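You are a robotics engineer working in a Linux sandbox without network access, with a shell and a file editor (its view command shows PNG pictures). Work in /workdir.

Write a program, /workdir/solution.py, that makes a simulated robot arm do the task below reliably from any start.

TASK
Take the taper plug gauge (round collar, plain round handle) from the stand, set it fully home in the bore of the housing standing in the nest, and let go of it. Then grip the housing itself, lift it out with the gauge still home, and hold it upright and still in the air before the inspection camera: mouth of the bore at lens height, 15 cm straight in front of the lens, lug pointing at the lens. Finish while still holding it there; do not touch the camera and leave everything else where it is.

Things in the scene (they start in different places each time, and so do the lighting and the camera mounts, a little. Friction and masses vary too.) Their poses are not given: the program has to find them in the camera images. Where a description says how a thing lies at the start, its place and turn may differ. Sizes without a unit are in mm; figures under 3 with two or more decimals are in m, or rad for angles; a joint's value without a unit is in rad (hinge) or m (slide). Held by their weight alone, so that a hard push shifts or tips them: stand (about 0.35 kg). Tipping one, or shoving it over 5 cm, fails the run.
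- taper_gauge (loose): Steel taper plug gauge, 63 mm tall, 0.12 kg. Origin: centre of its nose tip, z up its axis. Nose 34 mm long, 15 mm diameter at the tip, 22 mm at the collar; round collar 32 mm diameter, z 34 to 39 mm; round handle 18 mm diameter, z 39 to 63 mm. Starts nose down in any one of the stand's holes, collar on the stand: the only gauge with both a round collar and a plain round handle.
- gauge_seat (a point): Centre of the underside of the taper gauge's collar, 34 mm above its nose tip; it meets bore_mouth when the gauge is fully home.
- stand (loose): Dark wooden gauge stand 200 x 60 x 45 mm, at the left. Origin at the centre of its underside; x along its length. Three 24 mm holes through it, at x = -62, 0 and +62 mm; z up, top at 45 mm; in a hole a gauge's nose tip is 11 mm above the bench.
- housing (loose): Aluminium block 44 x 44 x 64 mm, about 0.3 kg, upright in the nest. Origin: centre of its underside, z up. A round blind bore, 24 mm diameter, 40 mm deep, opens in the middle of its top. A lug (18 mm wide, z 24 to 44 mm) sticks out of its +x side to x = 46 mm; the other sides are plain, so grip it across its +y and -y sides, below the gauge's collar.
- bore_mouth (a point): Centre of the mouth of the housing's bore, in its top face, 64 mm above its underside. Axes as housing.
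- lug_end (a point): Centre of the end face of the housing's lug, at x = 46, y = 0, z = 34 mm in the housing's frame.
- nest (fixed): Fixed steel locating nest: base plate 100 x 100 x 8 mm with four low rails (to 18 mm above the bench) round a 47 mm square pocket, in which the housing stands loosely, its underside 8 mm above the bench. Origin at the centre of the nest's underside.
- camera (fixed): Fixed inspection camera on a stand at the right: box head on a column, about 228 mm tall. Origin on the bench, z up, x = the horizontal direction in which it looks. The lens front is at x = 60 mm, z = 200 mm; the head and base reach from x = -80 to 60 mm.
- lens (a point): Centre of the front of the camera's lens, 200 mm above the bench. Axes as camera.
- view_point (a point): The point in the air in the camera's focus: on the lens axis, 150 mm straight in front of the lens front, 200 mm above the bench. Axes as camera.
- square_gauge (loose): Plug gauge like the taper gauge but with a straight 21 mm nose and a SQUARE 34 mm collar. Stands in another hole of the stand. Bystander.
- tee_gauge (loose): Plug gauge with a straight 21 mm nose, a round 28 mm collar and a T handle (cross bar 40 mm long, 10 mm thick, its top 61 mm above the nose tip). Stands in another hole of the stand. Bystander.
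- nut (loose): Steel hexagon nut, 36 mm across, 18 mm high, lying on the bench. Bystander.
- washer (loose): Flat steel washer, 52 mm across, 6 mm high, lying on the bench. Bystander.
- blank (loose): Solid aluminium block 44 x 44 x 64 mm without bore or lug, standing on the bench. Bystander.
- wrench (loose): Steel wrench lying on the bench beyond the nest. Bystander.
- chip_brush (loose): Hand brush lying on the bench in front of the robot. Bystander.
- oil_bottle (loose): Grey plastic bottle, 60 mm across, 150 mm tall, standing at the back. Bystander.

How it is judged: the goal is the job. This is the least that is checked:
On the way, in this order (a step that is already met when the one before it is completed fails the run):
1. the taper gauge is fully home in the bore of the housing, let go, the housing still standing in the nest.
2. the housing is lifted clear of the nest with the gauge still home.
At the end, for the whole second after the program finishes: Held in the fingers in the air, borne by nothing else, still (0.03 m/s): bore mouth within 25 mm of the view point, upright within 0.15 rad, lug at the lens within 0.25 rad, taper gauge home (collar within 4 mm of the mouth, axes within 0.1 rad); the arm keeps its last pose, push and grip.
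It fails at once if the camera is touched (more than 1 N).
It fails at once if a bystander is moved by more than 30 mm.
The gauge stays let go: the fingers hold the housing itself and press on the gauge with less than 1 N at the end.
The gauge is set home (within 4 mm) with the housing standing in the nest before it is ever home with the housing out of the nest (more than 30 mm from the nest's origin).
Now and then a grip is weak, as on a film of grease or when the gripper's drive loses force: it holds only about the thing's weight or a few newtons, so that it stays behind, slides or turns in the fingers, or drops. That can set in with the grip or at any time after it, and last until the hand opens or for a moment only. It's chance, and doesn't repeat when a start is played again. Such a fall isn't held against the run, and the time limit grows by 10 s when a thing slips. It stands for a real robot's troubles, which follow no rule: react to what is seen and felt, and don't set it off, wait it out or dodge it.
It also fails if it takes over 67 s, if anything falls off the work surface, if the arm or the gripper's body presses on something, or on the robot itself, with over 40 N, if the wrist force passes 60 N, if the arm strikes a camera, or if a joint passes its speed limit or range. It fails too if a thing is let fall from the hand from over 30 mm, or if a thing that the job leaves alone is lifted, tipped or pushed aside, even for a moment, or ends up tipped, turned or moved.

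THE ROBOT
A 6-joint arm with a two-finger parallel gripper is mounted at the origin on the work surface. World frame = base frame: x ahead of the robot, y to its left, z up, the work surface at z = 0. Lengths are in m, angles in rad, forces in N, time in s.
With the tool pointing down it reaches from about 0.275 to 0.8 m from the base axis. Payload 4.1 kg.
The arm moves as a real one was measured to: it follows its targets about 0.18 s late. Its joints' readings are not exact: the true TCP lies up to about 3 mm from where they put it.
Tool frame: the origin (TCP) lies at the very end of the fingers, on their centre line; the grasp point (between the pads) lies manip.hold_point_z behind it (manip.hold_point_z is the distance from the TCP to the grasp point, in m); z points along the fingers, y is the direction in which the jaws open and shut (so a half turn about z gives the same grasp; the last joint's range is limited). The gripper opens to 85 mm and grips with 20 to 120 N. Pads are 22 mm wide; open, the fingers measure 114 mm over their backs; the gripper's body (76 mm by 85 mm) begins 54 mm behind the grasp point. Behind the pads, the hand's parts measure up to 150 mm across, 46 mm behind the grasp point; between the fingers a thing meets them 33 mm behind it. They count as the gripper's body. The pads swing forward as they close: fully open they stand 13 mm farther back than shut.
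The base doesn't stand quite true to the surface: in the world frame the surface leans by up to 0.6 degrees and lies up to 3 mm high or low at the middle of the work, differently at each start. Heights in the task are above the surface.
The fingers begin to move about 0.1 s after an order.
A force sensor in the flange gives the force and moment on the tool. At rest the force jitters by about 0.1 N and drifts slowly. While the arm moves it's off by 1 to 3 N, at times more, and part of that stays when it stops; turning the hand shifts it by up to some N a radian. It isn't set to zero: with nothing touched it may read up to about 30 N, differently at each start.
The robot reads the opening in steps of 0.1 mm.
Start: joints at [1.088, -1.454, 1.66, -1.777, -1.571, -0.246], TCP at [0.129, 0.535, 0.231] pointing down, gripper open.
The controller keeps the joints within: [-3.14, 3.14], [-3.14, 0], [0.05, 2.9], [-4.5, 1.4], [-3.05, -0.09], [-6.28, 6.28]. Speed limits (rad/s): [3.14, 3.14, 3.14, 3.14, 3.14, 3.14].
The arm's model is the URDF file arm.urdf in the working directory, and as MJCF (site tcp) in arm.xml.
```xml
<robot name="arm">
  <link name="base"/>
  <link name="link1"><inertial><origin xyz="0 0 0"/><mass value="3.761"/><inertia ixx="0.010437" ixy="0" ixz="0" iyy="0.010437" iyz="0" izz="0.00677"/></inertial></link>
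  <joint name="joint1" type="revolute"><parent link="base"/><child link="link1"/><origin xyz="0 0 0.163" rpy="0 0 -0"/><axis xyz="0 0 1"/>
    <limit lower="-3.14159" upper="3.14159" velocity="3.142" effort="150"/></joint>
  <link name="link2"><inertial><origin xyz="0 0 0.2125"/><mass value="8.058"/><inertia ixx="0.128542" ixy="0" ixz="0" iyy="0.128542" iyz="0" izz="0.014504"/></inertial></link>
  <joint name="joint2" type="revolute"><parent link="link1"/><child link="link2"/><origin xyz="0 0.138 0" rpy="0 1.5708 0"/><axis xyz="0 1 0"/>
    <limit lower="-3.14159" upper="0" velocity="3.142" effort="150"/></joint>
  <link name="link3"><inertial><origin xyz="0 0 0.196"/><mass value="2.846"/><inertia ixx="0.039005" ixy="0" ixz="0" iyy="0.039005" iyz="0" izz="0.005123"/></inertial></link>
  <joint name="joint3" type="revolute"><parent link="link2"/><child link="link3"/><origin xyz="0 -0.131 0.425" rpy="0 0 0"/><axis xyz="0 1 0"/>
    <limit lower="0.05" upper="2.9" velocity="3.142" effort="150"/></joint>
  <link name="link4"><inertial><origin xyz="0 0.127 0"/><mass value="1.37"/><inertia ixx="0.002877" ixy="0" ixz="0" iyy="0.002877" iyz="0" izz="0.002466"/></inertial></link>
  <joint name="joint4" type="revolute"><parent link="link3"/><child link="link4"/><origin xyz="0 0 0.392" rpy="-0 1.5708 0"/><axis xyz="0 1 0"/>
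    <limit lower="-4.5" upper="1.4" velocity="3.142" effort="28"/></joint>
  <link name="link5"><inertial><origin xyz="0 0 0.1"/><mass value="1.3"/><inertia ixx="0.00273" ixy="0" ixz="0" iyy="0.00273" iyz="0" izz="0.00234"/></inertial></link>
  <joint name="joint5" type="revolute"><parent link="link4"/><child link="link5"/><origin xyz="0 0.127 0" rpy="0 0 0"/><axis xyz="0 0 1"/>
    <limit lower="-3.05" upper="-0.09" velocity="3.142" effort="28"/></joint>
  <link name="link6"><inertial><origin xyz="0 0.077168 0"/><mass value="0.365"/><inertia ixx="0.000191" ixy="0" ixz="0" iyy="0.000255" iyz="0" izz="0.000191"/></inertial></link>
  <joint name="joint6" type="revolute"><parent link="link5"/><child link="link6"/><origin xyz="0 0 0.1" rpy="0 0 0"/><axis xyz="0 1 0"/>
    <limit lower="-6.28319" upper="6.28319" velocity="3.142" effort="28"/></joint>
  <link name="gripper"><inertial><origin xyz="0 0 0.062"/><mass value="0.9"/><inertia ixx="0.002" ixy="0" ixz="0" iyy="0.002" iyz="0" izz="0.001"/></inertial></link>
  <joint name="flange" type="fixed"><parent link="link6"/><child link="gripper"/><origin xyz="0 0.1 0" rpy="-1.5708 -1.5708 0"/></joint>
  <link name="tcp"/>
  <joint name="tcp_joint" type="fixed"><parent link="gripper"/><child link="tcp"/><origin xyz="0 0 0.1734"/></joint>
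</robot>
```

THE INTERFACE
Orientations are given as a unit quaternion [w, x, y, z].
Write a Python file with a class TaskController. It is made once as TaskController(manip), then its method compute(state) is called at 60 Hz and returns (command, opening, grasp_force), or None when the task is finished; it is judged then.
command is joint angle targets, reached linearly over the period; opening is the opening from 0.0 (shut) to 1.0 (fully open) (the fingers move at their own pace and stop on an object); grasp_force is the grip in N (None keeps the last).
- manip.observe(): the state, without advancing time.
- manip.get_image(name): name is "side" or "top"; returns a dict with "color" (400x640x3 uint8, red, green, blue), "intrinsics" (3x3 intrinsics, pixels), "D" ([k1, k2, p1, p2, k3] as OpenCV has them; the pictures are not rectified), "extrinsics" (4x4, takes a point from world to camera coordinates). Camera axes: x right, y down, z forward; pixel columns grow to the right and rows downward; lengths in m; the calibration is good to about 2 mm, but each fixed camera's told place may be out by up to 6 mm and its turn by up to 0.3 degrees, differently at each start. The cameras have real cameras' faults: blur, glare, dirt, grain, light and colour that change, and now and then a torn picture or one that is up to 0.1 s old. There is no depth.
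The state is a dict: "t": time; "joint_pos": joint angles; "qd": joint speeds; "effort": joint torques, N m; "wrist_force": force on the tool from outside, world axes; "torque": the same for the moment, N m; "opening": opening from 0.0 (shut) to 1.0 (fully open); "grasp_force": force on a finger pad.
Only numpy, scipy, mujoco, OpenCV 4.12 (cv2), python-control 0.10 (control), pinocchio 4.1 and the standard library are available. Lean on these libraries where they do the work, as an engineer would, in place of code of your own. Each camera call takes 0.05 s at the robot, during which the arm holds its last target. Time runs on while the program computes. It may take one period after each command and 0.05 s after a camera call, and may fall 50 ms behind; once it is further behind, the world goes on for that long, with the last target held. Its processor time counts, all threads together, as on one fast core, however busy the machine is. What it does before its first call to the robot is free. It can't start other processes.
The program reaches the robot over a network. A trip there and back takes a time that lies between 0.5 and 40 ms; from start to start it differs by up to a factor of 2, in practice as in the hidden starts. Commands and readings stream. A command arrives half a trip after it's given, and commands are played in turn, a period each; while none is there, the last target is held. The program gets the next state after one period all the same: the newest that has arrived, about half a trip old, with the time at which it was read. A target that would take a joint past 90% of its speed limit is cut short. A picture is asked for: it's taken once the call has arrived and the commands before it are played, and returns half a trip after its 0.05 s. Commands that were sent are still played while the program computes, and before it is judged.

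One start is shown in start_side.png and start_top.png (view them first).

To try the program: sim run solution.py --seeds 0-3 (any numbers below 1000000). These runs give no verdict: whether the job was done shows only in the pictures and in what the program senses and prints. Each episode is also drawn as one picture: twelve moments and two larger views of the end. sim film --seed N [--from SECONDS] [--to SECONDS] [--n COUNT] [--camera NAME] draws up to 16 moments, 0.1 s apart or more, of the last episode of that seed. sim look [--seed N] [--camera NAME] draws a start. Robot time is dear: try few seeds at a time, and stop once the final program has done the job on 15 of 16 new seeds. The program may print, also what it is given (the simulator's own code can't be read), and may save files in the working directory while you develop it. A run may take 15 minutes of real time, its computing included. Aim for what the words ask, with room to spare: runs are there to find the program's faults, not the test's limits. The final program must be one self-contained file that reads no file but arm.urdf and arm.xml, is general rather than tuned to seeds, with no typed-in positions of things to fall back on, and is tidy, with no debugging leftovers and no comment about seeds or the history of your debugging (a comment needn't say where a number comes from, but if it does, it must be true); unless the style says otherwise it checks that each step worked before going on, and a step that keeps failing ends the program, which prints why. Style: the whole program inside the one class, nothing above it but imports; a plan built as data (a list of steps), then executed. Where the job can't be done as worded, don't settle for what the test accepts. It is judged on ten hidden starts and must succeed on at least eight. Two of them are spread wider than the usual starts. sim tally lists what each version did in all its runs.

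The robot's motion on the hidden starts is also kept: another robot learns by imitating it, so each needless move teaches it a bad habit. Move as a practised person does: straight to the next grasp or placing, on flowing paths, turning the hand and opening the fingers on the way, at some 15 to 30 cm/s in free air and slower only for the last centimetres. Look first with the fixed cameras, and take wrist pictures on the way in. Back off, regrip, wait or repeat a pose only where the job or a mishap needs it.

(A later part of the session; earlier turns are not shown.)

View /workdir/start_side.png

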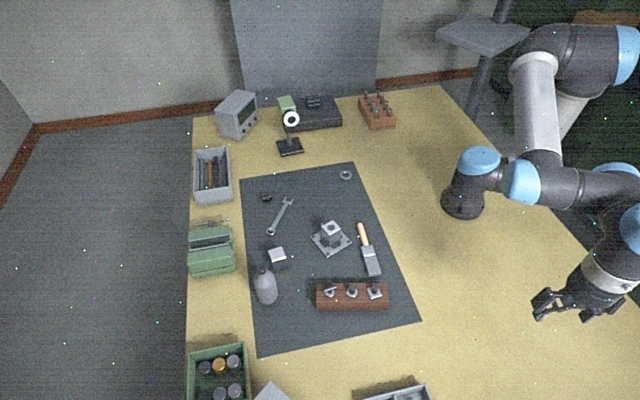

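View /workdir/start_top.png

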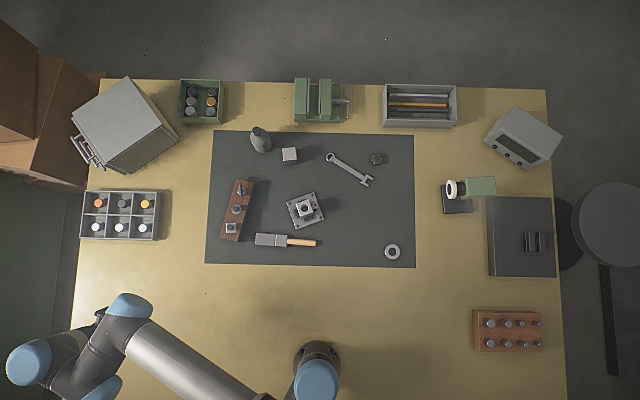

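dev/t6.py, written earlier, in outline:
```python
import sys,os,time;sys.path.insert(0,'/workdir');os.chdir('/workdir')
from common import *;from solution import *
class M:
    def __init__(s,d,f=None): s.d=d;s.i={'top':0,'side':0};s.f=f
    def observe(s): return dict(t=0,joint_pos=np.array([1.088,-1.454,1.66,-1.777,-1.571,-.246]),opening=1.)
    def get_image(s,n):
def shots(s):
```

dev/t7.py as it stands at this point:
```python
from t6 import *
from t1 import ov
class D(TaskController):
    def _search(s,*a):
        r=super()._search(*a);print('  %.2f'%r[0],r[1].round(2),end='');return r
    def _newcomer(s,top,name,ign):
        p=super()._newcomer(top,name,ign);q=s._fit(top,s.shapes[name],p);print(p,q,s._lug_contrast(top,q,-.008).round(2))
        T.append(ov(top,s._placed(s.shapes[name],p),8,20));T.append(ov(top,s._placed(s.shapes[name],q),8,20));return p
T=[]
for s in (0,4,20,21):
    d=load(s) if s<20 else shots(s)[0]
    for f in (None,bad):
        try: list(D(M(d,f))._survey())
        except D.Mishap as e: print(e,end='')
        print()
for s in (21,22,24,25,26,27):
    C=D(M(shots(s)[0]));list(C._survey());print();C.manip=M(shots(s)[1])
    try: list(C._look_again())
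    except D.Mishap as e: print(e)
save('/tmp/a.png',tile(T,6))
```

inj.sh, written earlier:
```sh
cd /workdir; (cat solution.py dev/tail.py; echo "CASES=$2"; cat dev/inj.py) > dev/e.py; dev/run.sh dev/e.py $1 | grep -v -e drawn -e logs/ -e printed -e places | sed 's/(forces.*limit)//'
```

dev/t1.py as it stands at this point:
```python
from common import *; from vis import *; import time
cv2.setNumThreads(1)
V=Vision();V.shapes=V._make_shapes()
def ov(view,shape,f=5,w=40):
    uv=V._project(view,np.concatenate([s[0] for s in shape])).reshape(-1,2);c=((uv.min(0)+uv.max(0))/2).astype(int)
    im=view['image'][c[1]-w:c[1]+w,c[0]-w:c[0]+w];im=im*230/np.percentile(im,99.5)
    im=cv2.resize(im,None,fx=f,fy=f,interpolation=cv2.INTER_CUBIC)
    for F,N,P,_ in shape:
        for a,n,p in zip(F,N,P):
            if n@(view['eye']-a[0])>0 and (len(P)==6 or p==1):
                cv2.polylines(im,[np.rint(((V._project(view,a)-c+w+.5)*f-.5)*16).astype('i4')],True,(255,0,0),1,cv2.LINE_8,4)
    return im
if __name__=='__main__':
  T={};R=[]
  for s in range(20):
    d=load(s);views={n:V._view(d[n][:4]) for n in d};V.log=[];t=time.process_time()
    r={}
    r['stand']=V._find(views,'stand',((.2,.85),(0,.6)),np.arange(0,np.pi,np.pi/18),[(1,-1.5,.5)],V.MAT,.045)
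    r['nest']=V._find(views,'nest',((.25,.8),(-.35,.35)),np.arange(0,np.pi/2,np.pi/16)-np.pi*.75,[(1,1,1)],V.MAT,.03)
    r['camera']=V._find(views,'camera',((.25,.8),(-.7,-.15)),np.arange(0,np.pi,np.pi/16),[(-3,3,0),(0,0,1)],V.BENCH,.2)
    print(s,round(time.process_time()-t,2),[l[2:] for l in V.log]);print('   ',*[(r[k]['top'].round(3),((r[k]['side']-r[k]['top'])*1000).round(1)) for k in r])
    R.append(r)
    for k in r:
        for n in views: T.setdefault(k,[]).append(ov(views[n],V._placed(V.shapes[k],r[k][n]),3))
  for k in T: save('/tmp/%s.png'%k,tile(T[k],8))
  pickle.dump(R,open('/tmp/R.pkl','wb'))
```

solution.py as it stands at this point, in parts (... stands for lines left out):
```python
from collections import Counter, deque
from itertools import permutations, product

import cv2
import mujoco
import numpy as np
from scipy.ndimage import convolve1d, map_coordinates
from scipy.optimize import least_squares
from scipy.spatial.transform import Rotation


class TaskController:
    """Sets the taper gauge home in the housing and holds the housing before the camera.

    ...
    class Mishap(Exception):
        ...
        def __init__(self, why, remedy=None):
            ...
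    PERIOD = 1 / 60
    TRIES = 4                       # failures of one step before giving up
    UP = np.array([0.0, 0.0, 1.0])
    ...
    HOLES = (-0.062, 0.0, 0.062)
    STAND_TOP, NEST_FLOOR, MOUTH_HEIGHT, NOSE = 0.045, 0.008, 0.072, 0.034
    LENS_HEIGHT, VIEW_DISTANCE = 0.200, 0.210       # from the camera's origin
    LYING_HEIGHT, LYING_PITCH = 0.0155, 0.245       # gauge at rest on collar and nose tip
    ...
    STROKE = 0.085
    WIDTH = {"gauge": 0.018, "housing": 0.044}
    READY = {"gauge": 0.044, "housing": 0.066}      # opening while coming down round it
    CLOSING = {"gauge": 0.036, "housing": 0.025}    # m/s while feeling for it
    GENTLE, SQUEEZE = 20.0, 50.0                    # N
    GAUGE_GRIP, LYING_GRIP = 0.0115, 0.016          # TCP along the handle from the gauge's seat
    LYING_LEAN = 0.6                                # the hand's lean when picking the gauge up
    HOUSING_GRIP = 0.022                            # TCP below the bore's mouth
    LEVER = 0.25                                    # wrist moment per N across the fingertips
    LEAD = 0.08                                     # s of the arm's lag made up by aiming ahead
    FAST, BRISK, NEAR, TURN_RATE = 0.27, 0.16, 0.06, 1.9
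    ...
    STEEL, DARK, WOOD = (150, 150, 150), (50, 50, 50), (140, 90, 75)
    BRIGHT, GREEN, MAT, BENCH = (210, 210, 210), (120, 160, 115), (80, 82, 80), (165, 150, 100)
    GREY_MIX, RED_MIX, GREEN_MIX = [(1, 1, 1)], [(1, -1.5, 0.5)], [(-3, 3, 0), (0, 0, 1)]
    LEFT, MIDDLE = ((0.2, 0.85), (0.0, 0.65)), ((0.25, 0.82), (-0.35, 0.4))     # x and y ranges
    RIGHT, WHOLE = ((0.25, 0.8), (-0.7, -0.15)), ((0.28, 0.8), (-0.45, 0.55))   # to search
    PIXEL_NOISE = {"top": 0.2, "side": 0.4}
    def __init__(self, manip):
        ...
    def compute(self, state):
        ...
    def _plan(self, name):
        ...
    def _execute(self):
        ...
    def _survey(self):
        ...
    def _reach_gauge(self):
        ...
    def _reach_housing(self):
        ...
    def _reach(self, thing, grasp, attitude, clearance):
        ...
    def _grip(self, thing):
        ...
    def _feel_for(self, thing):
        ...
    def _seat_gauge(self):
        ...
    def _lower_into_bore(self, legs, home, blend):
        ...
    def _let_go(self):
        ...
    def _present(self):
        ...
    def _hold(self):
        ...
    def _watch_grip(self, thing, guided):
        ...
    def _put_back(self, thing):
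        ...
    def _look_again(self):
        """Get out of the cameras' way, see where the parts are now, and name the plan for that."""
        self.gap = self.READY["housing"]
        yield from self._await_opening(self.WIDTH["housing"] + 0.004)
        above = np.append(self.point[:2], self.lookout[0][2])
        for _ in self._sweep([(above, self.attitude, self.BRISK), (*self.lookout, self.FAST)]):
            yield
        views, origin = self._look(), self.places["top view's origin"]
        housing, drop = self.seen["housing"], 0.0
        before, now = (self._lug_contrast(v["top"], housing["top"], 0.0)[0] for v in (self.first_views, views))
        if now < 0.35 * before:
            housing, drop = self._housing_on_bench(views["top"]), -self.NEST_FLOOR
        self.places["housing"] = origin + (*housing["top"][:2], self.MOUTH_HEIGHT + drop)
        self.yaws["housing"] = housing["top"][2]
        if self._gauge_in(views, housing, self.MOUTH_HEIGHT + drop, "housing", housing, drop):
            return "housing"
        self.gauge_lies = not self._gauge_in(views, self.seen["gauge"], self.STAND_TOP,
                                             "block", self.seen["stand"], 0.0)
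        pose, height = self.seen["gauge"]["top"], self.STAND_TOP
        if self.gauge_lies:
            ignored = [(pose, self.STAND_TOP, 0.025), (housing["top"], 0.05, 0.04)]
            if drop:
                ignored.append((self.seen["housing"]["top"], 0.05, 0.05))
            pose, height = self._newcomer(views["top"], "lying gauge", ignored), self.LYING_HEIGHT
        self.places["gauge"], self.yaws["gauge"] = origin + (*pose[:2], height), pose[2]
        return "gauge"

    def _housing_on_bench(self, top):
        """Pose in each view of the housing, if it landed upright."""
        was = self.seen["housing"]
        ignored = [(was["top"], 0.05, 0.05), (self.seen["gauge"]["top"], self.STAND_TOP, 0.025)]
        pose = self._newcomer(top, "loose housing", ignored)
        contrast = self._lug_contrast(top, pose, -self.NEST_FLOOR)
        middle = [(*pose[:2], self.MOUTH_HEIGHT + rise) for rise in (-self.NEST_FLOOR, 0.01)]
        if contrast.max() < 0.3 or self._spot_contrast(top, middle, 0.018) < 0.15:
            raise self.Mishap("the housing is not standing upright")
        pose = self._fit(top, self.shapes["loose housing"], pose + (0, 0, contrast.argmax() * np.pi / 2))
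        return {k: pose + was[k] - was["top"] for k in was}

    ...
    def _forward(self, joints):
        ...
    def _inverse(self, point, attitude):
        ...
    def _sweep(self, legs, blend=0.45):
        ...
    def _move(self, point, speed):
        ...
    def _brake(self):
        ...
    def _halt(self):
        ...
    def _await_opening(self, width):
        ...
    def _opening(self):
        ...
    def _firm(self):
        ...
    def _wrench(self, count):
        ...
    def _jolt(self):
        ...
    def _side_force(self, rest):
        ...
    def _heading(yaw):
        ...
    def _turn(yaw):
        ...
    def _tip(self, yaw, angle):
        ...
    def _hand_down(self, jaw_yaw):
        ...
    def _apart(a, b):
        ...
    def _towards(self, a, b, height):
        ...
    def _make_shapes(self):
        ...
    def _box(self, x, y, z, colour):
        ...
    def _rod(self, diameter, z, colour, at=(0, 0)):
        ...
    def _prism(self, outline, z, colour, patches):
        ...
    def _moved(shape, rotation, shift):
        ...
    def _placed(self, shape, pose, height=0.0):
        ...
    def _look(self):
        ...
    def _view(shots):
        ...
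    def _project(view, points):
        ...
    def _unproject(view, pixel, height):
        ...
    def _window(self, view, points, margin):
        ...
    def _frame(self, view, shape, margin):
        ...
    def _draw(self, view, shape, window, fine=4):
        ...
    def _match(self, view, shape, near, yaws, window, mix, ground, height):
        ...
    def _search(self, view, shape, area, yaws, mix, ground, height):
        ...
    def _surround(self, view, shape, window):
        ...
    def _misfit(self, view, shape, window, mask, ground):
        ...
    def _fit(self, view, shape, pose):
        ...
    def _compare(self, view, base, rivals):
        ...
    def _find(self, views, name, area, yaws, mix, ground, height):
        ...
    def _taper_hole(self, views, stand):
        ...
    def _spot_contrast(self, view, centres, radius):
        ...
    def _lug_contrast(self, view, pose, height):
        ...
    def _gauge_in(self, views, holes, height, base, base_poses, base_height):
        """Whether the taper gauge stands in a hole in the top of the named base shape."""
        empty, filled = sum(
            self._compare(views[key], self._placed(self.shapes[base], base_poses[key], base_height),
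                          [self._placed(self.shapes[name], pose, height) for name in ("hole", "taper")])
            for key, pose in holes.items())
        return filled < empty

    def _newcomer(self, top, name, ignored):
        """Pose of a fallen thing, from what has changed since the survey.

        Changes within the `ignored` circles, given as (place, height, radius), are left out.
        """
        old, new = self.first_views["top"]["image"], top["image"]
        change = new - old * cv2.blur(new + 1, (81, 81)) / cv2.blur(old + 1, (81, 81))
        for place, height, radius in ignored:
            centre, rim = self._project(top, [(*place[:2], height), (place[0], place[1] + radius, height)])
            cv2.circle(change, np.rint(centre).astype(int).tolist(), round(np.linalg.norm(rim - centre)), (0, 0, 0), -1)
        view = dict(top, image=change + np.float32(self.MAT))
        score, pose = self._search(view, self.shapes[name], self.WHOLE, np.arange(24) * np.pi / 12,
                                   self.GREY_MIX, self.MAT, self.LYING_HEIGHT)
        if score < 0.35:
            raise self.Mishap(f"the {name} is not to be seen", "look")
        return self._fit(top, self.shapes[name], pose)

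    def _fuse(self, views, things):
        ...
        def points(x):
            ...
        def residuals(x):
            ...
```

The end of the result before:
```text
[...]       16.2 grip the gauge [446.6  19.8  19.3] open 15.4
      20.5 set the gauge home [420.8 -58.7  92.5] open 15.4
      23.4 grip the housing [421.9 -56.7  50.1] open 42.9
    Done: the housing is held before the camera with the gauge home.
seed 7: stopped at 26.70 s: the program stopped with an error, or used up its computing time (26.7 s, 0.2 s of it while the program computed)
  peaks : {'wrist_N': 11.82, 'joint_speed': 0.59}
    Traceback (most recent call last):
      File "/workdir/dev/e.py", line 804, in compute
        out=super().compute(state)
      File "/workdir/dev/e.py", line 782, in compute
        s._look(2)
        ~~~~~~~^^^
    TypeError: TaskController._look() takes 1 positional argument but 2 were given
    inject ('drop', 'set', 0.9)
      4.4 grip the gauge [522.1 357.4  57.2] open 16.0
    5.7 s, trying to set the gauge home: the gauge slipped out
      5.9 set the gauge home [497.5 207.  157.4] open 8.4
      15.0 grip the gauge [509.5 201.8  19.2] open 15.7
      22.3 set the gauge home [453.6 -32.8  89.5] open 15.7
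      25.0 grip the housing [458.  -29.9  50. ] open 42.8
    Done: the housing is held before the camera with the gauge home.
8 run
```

```bash
cd /workdir; sed -i 's/s._look(2)/s._look()/' dev/tail.py; sim film --seed 4 --from 6 --to 16 --n 6 --camera top; sim film --seed 3 --from 6 --to 16 --n 6 --camera top; ls -t pics | head -12
```

```text
picture: /workdir/pics/part_0_4.png
picture: /workdir/pics/part_1_3.png
part_1_3.png
part_0_4.png
film_54_7.png
film_54_6.png
film_54_5.png
film_54_4.png
film_54_3.png
film_54_2.png
film_54_1.png
film_54_0.png
film_46_27.png
film_46_26.png
```

View /workdir/pics/part_0_4.png

View /workdir/pics/part_1_3.png

View /workdir/pics/film_54_5.png

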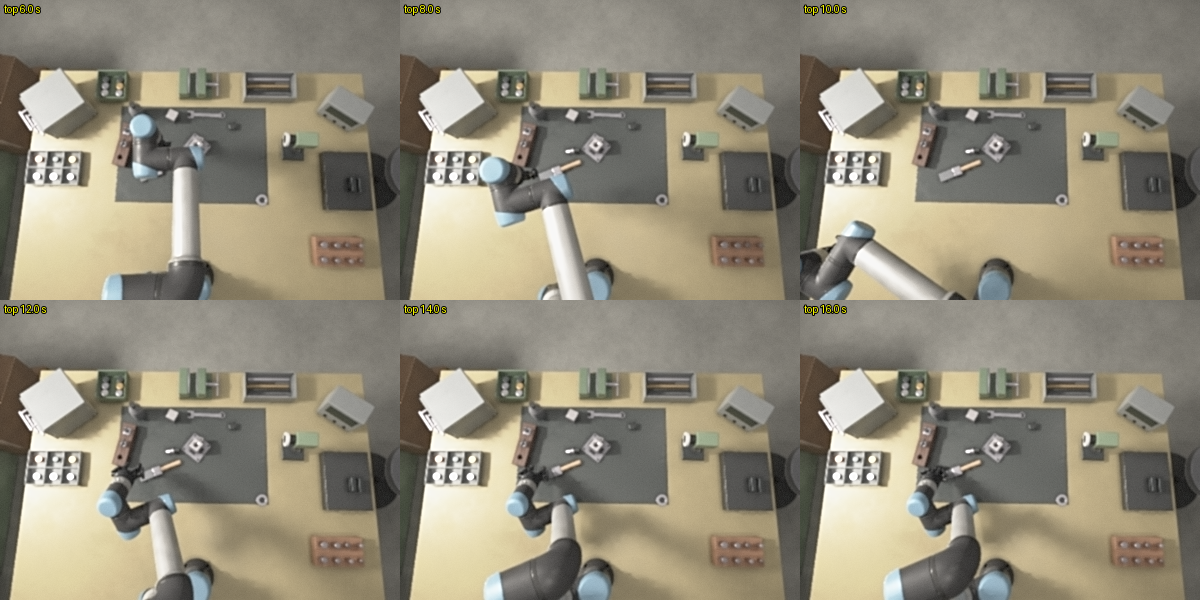

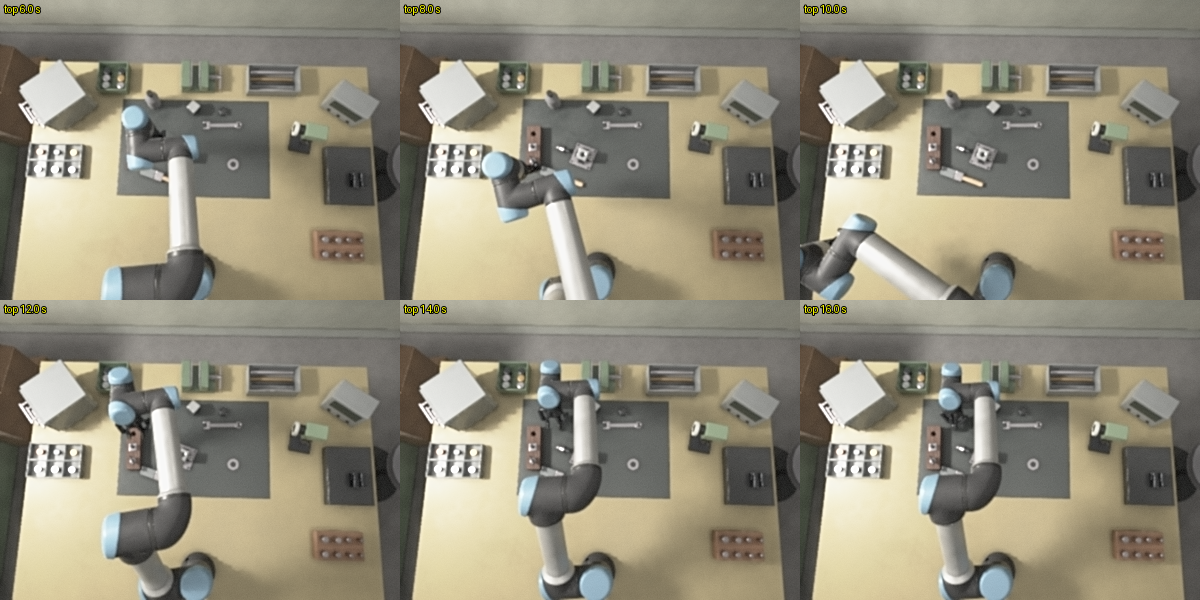

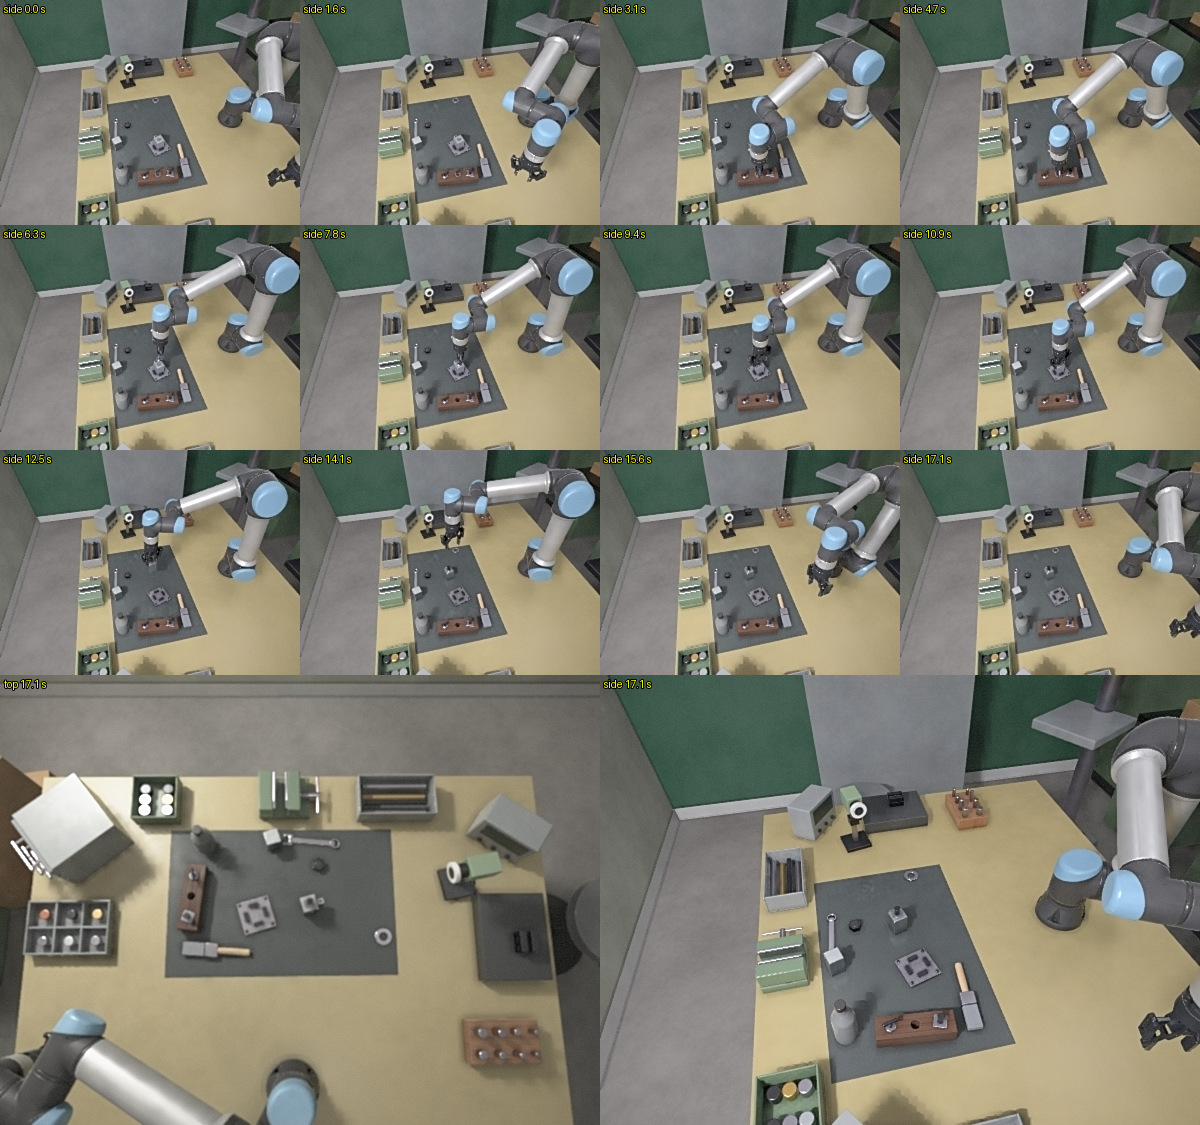

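```bash
cd /workdir; python - <<'E'
s=open('solution.py').read()
a=s.index('    def _newcomer');b=s.index('    def _fuse')
s=s[:a]+'''    def _newcomer(self, top, name, reach, ignored):
        """Pose of a fallen thing, sought within `reach` of the strongest change since the survey.

        Changes within the `ignored` circles, given as (place, height, radius), do not count.
        """
        old, new = self.first_views["top"]["image"], top["image"]
        change = new - old * cv2.blur(new + 1, (81, 81)) / cv2.blur(old + 1, (81, 81))
        energy = np.zeros(change.shape[:2], np.float32)
        window = self._window(top, list(product(*self.WHOLE, [0.0])), 0)
        energy[window] = np.abs(cv2.blur(change.mean(2), (3, 3)))[window]
        for place, height, radius in ignored:
            centre, rim = self._project(top, [(*place[:2], height), (place[0], place[1] + radius, height)])
            cv2.circle(energy, np.rint(centre).astype(int).tolist(), round(np.linalg.norm(rim - centre)), 0, -1)
        peak = self._unproject(top, cv2.minMaxLoc(cv2.GaussianBlur(energy, (0, 0), 4))[3], self.LYING_HEIGHT)
        score, pose = self._search(dict(top, image=change + np.float32(self.MAT)), self.shapes[name],
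                                   peak[:2, None] + (-reach, reach), np.arange(24) * np.pi / 12,
                                   self.GREY_MIX, self.MAT, self.LYING_HEIGHT)
        if score < 0.25:
            raise self.Mishap(f"the {name} is not to be seen", "look")
        return self._fit(top, self.shapes[name], pose)

'''+s[b:]
s=s.replace('"lying gauge", ignored','"lying gauge", 0.06, ignored').replace('"loose housing", ignored','"loose housing", 0.08, ignored')
s=s.replace('["top"], 0.05, 0.05)','["top"], self.NEST_FLOOR, 0.06)')
s=s.replace('''        pose = self._newcomer(top, "loose''','''        pose = self._newcomer(top, "loose''')
open('solution.py','w').write(s)
E
(cd dev; python t6.py | grep -e '->' | cut -c1-100)
bash dev/inj.sh 3-5 "[(.495,.078,'drop','set',1.0),(.5648,.0119,'drop','set',1.2),(.4954,.1075,'drop','bring',1.3)]"; sim tally | tail -6
```

```text
    -> gauge True [0.531 0.037 0.016] [ 0.512 -0.043  0.072] {'gauge': np.float64(4.653566817235685)
    -> gauge True [0.632 0.042 0.015] [0.568 0.148 0.072] {'gauge': np.float64(0.5096621170322633), 
    -> housing False [0.62  0.278 0.045] [0.586 0.128 0.072] {'gauge': np.float64(2.948578904933811)
    -> the housing is not standing upright
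    -> the housing is not standing upright
    -> the housing is not standing upright
    -> the housing is not standing upright
seed 3: ran (27.4 s, 0.23 s of it while the program computed)
  peaks : {'wrist_N': 7.97, 'joint_speed': 0.59}
    inject ('drop', 'set', 1.0)
      4.7 grip the gauge [589.4 306.7  55.8] open 15.7
    6.1 s, trying to set the gauge home: the gauge slipped out
      6.3 set the gauge home [523.2 146.  157.2] open 8.4
      15.8 grip the gauge [525.3 150.2  18.9] open 14.7
      20.3 set the gauge home [495.   78.9  88.9] open 14.7
      23.2 grip the housing [496.5  78.5  49.7] open 42.6
    Done: the housing is held before the camera with the gauge home.
seed 4: ran (29.6 s, 0.22 s of it while the program computed)
  peaks : {'wrist_N': 16.33, 'joint_speed': 0.6}
    inject ('drop', 'set', 1.2)
      4.4 grip the gauge [509.7 356.3  57.2] open 15.8
    6.0 s, trying to set the gauge home: the gauge slipped out
      6.1 set the gauge home [546.4 130.4 157.3] open 8.4
      15.9 grip the gauge [538.3 100.6  19.2] open 13.9
    28.0 s, trying to set the gauge home: the nose keeps meeting the rim
    Giving up: could not set the gauge home, because the nose keeps meeting the rim.
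      28.0 set the gauge home [566.6   8.8 114.3] open 13.8
seed 5: ran (25.87 s, 0.2 s of it while the program computed)
  peaks : {'wrist_N': 11.54, 'joint_speed': 0.59}
    inject ('drop', 'bring', 1.3)
      4.5 grip the gauge [548.3 297.6  57.8] open 15.7
      8.1 set the gauge home [495.3 107.3  83.3] open 15.7
      11.1 grip the housing [497.6 107.9  50.5] open 42.7
    12.8 s, trying to bring the housing before the camera: the housing slipped out
      22.2 grip the housing [523.8 -57.2  42.6] open 42.8
    Done: the housing is held before the camera with the gauge home.
3 run
version 5, dev/e.py: 12 runs, on seeds 4-15; peak wrist force 14 N, highest fall 0 mm, largest shift of a thing to be left alone 2 mm
version 6, dev/e.py: 4 runs, on seeds 20-23; peak wrist force 12 N, highest fall 95 mm, largest shift of a thing to be left alone 3 mm
version 7, dev/e.py: 4 runs, on seeds 24-27; peak wrist force 13 N, highest fall 88 mm, largest shift of a thing to be left alone 1 mm
version 8, dev/e.py: 8 runs, on seeds 0-7; peak wrist force 23 N, highest fall 94 mm, largest shift of a thing to be left alone 1 mm
version 9, dev/e.py: 3 runs, on seeds 3-5; peak wrist force 16 N, highest fall 80 mm, largest shift of a thing to be left alone 0 mm
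The program as it stands hasn't run.
```

```bash
cd /workdir/dev; cp ../logs/s3.pkl ../logs/s903.pkl; cp ../logs/s4.pkl ../logs/s904.pkl; cp ../logs/s5.pkl ../logs/s905.pkl; cat > t7.py <<'E'
from t6 import *
from t1 import ov
class D(TaskController):
    def _search(s,*a):
        r=super()._search(*a);s.ls=r;return r
    def _newcomer(s,top,name,*a):
        p=super()._newcomer(top,name,*a);print(s.ls,p,s._lug_contrast(top,p,-.008).round(2),s._spot_contrast(top,[(*p[:2],z) for z in (.064,.082)],.018))
        sd=s.vs['side'];q=p+s.seen['housing']['side']-s.seen['housing']['top']
        T.append(ov(top,s._placed(s.shapes[name],p),8,20));T.append(ov(sd,s._placed(s.shapes[name],q),8,20));return p
    def _look(s): s.vs=super()._look();return s.vs
T=[]
for s in (903,904,21,22,905,25,24,26,27):
    e=pickle.load(open('logs/s%s.pkl'%s,'rb'))[0]['extra'];g=lambda n:[x[2] for x in e['shots'] if x[1]==n]
    C=D(M(shots(s)[0]));list(C._survey());C.manip=M({n:g(n)[3:6] for n in('top','side')} if s>900 else shots(s)[1])
    try: list(C._look_again());print(s,'ok')
    except D.Mishap as e: print(s,e)
save('/tmp/a.png',tile(T,6))
E
python t7.py
```

View /tmp/a.png

```text
(0.44178861379623413, array([0.53132613, 0.16310215, 4.61238898])) [0.52790425 0.16215117 4.53659636] [ 0.01 -0.01  0.23 -0.01] -0.16487122
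903 ok
(0.5560430288314819, array([0.53746959, 0.11646656, 4.55058959])) [0.53872694 0.11383081 4.52561176] [-0.07 -0.01  0.1   0.01] -1.1196303
904 ok
(0.4515392482280731, array([0.53918608, 0.04090032, 4.71238898])) [0.53587332 0.03978154 4.65356682] [ 0.05 -0.    0.25 -0.  ] 0.012461185
21 ok
(0.5675972104072571, array([0.63204234, 0.04037761, 0.52359878])) [0.63316129 0.03940259 0.50966212] [-0.01  0.02 -0.42  0.  ] 0.75714993
22 ok
(0.6006430983543396, array([ 0.52298808, -0.05564674,  4.97418837])) [ 0.5214158  -0.05739676  4.9628565 ] [ 1.43 -0.   -0.04 -0.02] 0.50313187
905 ok
(0.5780749917030334, array([ 0.50621374, -0.08437503,  5.39778714])) [ 0.50369375 -0.08388651  5.40089015] [ 0.14 -0.   -0.04  0.02] 0.47544575
25 the housing is not standing upright
(0.6079431176185608, array([ 0.63638149, -0.20088385,  4.61238898])) [ 0.63732283 -0.19793991  4.61550872] [-0.05  0.34 -0.03  0.44] -0.014765739
24 the housing is not standing upright
(0.5341803431510925, array([ 0.47155766, -0.08293609,  1.04719755])) [ 0.47358537 -0.08332377  1.08573083] [0.25 0.11 0.1  0.01] -0.20583296
26 the housing is not standing upright
(0.5550466775894165, array([ 0.59765972, -0.19299135,  2.45619449])) [ 0.60144975 -0.19580631  2.46608422] [ 0.    0.09 -0.02  0.01] -0.016618729
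27 the housing is not standing upright
```

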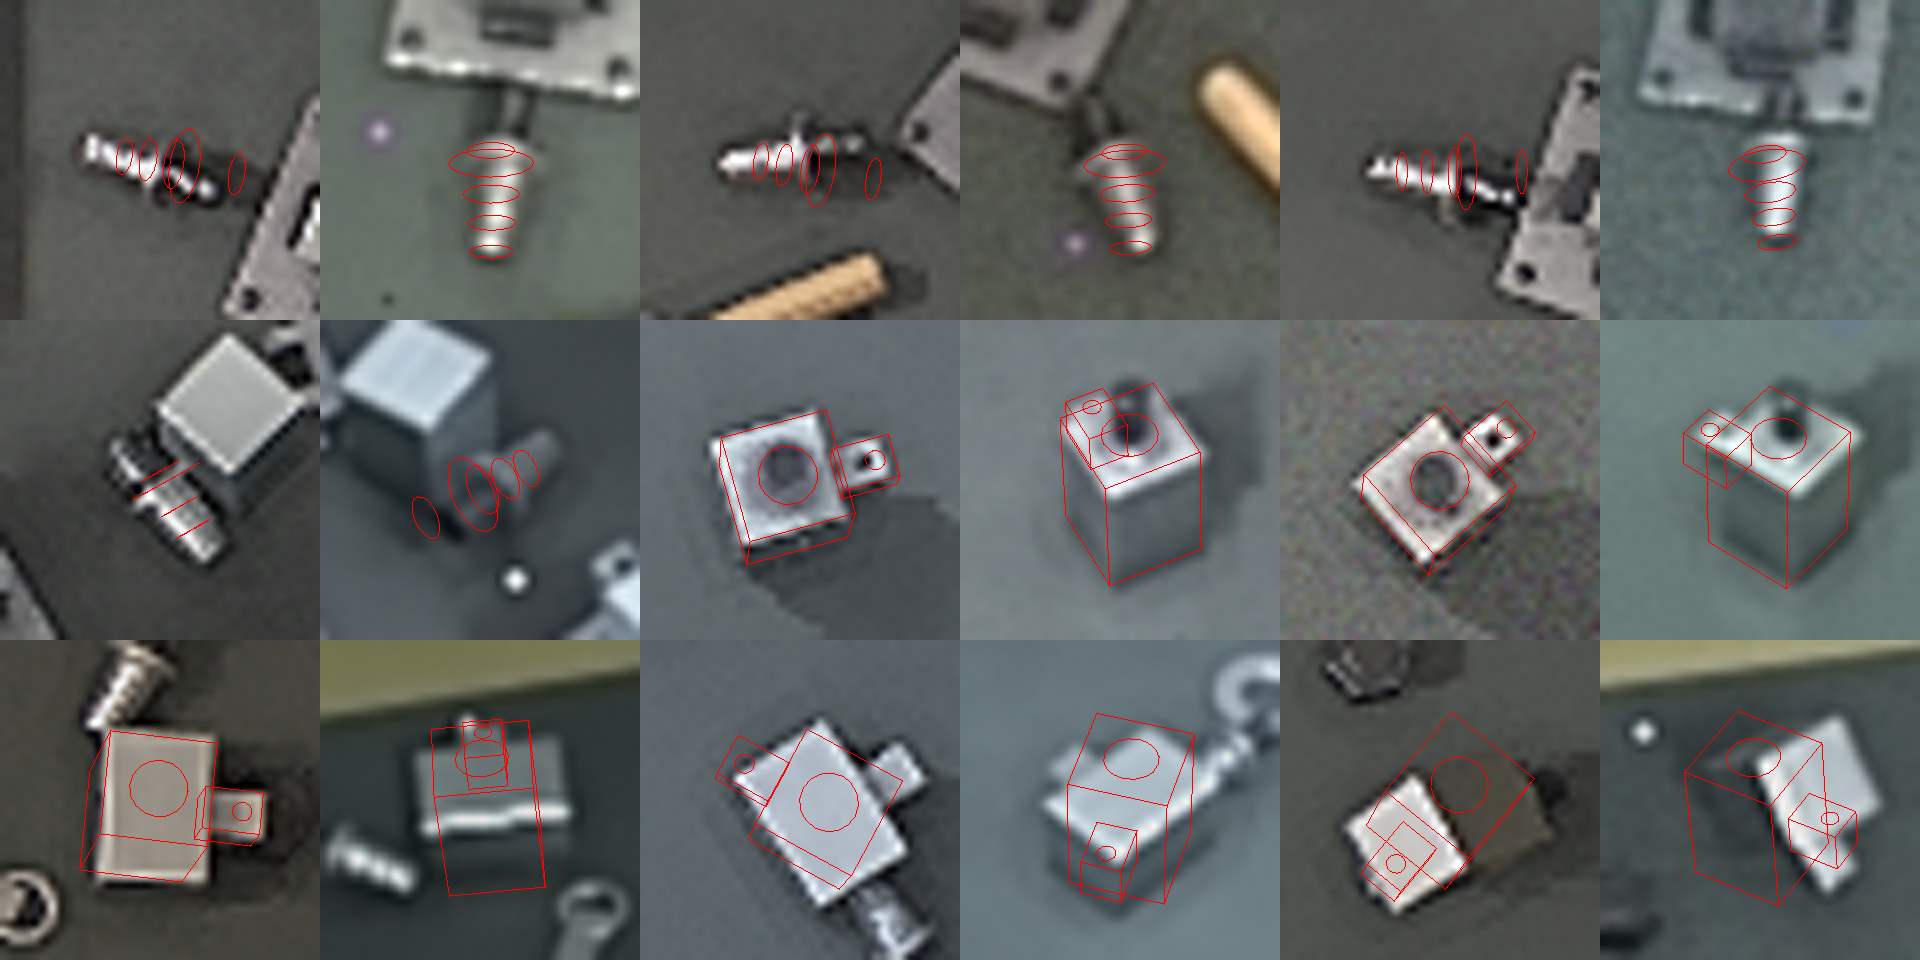

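```bash
cd /workdir; python - <<'E'
s=open('solution.py').read()
a=s.index('    def _newcomer');b=s.index('    def _fuse')
s=s[:a]+'''    def _change(self, views, key):
        """A view of what has changed since the survey, on a background the colour of the mat."""
        old, new = self.first_views[key]["image"], views[key]["image"]
        light = cv2.blur(new + 1, (81, 81)) / cv2.blur(old + 1, (81, 81))
        return dict(views[key], image=new - light * old + np.float32(self.MAT))

    def _newcomer(self, views, name, reach, ignored):
        """Top view pose of a fallen thing, sought within `reach` of the strongest change.

        Changes within the `ignored` circles, given as (place, height, radius), do not count.
        """
        shape, known = self.shapes[name], self.seen["housing"]
        changes = {key: self._change(views, key) for key in known}
        top = changes["top"]
        energy = np.zeros(top["image"].shape[:2], np.float32)
        window = self._window(top, list(product(*self.WHOLE, [0.0])), 0)
        energy[window] = np.abs(cv2.blur((top["image"] - self.MAT).mean(2), (3, 3)))[window]
        for place, height, radius in ignored:
            centre, rim = self._project(top, [(*place[:2], height), (place[0], place[1] + radius, height)])
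            cv2.circle(energy, np.rint(centre).astype(int).tolist(), round(np.linalg.norm(rim - centre)), 0, -1)
        peak = self._unproject(top, cv2.minMaxLoc(cv2.GaussianBlur(energy, (0, 0), 4))[3], self.LYING_HEIGHT)
        score, pose = self._search(top, shape, peak[:2, None] + (-reach, reach), np.arange(24) * np.pi / 12,
                                   self.GREY_MIX, self.MAT, self.LYING_HEIGHT)
        if score < 0.25:
            raise self.Mishap(f"the {name} is not to be seen", "look")

        def drawing(key, at):
            return self._placed(shape, at + known[key] - known["top"])

        scenes = {}
        for key, view in changes.items():
            window = self._frame(view, drawing(key, pose), 4)
            ground = np.full_like(view["image"][window], self.MAT)
            scenes[key] = (window, np.ones(ground.shape[:2], bool), ground)

        def cost(at):
            return sum(np.log(np.sum(self._misfit(view, drawing(key, at), *scenes[key]) ** 2))
                       for key, view in changes.items())

        simplex = pose + np.r_[np.zeros((1, 3)), np.diag([0.006, 0.006, 0.25])]
        return minimize(cost, pose, method="Nelder-Mead", options={"initial_simplex": simplex, "maxfev": 120}).x

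'''+s[b:]
s=s.replace("import least_squares","import least_squares, minimize")
s=s.replace('self._newcomer(views["top"],','self._newcomer(views,').replace('self._newcomer(top,','self._newcomer(views,')
s=s.replace('self._housing_on_bench(views["top"])','self._housing_on_bench(views)').replace('def _housing_on_bench(self, top)','def _housing_on_bench(self, views)').replace('        was = self.seen["housing"]\n','        top, was = views["top"], self.seen["housing"]\n')
open('solution.py','w').write(s)
E
cd dev; sed -i 's/def _newcomer(s,top,name,\*a):/def _newcomer(s,vs,name,*a):\n        top=vs["top"]/; s/_newcomer(top,name/_newcomer(vs,name/' t7.py
sed -i 's/for F,N,P,_ in shape:/for F,N,P,_ in shape:\n        if len(P)>6: cv2.polylines(im,[cv2.convexHull(np.rint(((V._project(view,F.reshape(-1,3))-c+w+.5)*f-.5)*16).astype("i4"))],True,(0,255,255),1,cv2.LINE_8,4);continue/' t1.py; python t7.py
```

View /tmp/a.png

```text
(0.44178861379623413, array([0.53132613, 0.16310215, 4.61238898])) [0.52336554 0.16044634 4.4426607 ] [0.23 0.02 0.28 0.01] -0.25804186
903 ok
(0.5560430288314819, array([0.53746959, 0.11646656, 4.55058959])) [0.54350485 0.1109894  4.84171109] [-0.04  0.01  0.34  0.08] 0.003663063
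904 ok
(0.4515392482280731, array([0.53918608, 0.04090032, 4.71238898])) [0.52748436 0.02636079 4.48561531] [0.15 0.01 0.02 0.03] -0.08933234
21 ok
(0.5675972104072571, array([0.63204234, 0.04037761, 0.52359878])) [0.62940826 0.04353831 0.81754524] [-0.01  0.04  0.18 -0.01] 0.04803133
22 ok
(0.6006430983543396, array([ 0.52298808, -0.05564674,  4.97418837])) [ 0.51993801 -0.05295176  4.97682446] [ 1.13 -0.01  0.02 -0.02] 0.53630114
905 ok
(0.5780749917030334, array([ 0.50621374, -0.08437503,  5.39778714])) [ 0.49980174 -0.07939578  5.39584653] [1.49 0.04 0.03 0.03] 0.50400877
25 ok
(0.607943058013916, array([ 0.63638149, -0.20088385,  4.61238898])) [ 0.63647486 -0.19703318  4.7292841 ] [-0.09  0.71 -0.02  0.32] -0.020436764
24 the housing is not standing upright
(0.5341803431510925, array([ 0.47155766, -0.08293609,  1.04719755])) [ 0.47360405 -0.07445169  0.50513087] [-0.02  0.02  0.3  -0.09] -0.0010819435
26 the housing is not standing upright
(0.5550466775894165, array([ 0.59765972, -0.19299135,  2.45619449])) [ 0.59946975 -0.19394501  2.5147669 ] [ 0.01  0.08 -0.01  0.01] -0.00036859512
27 the housing is not standing upright
```

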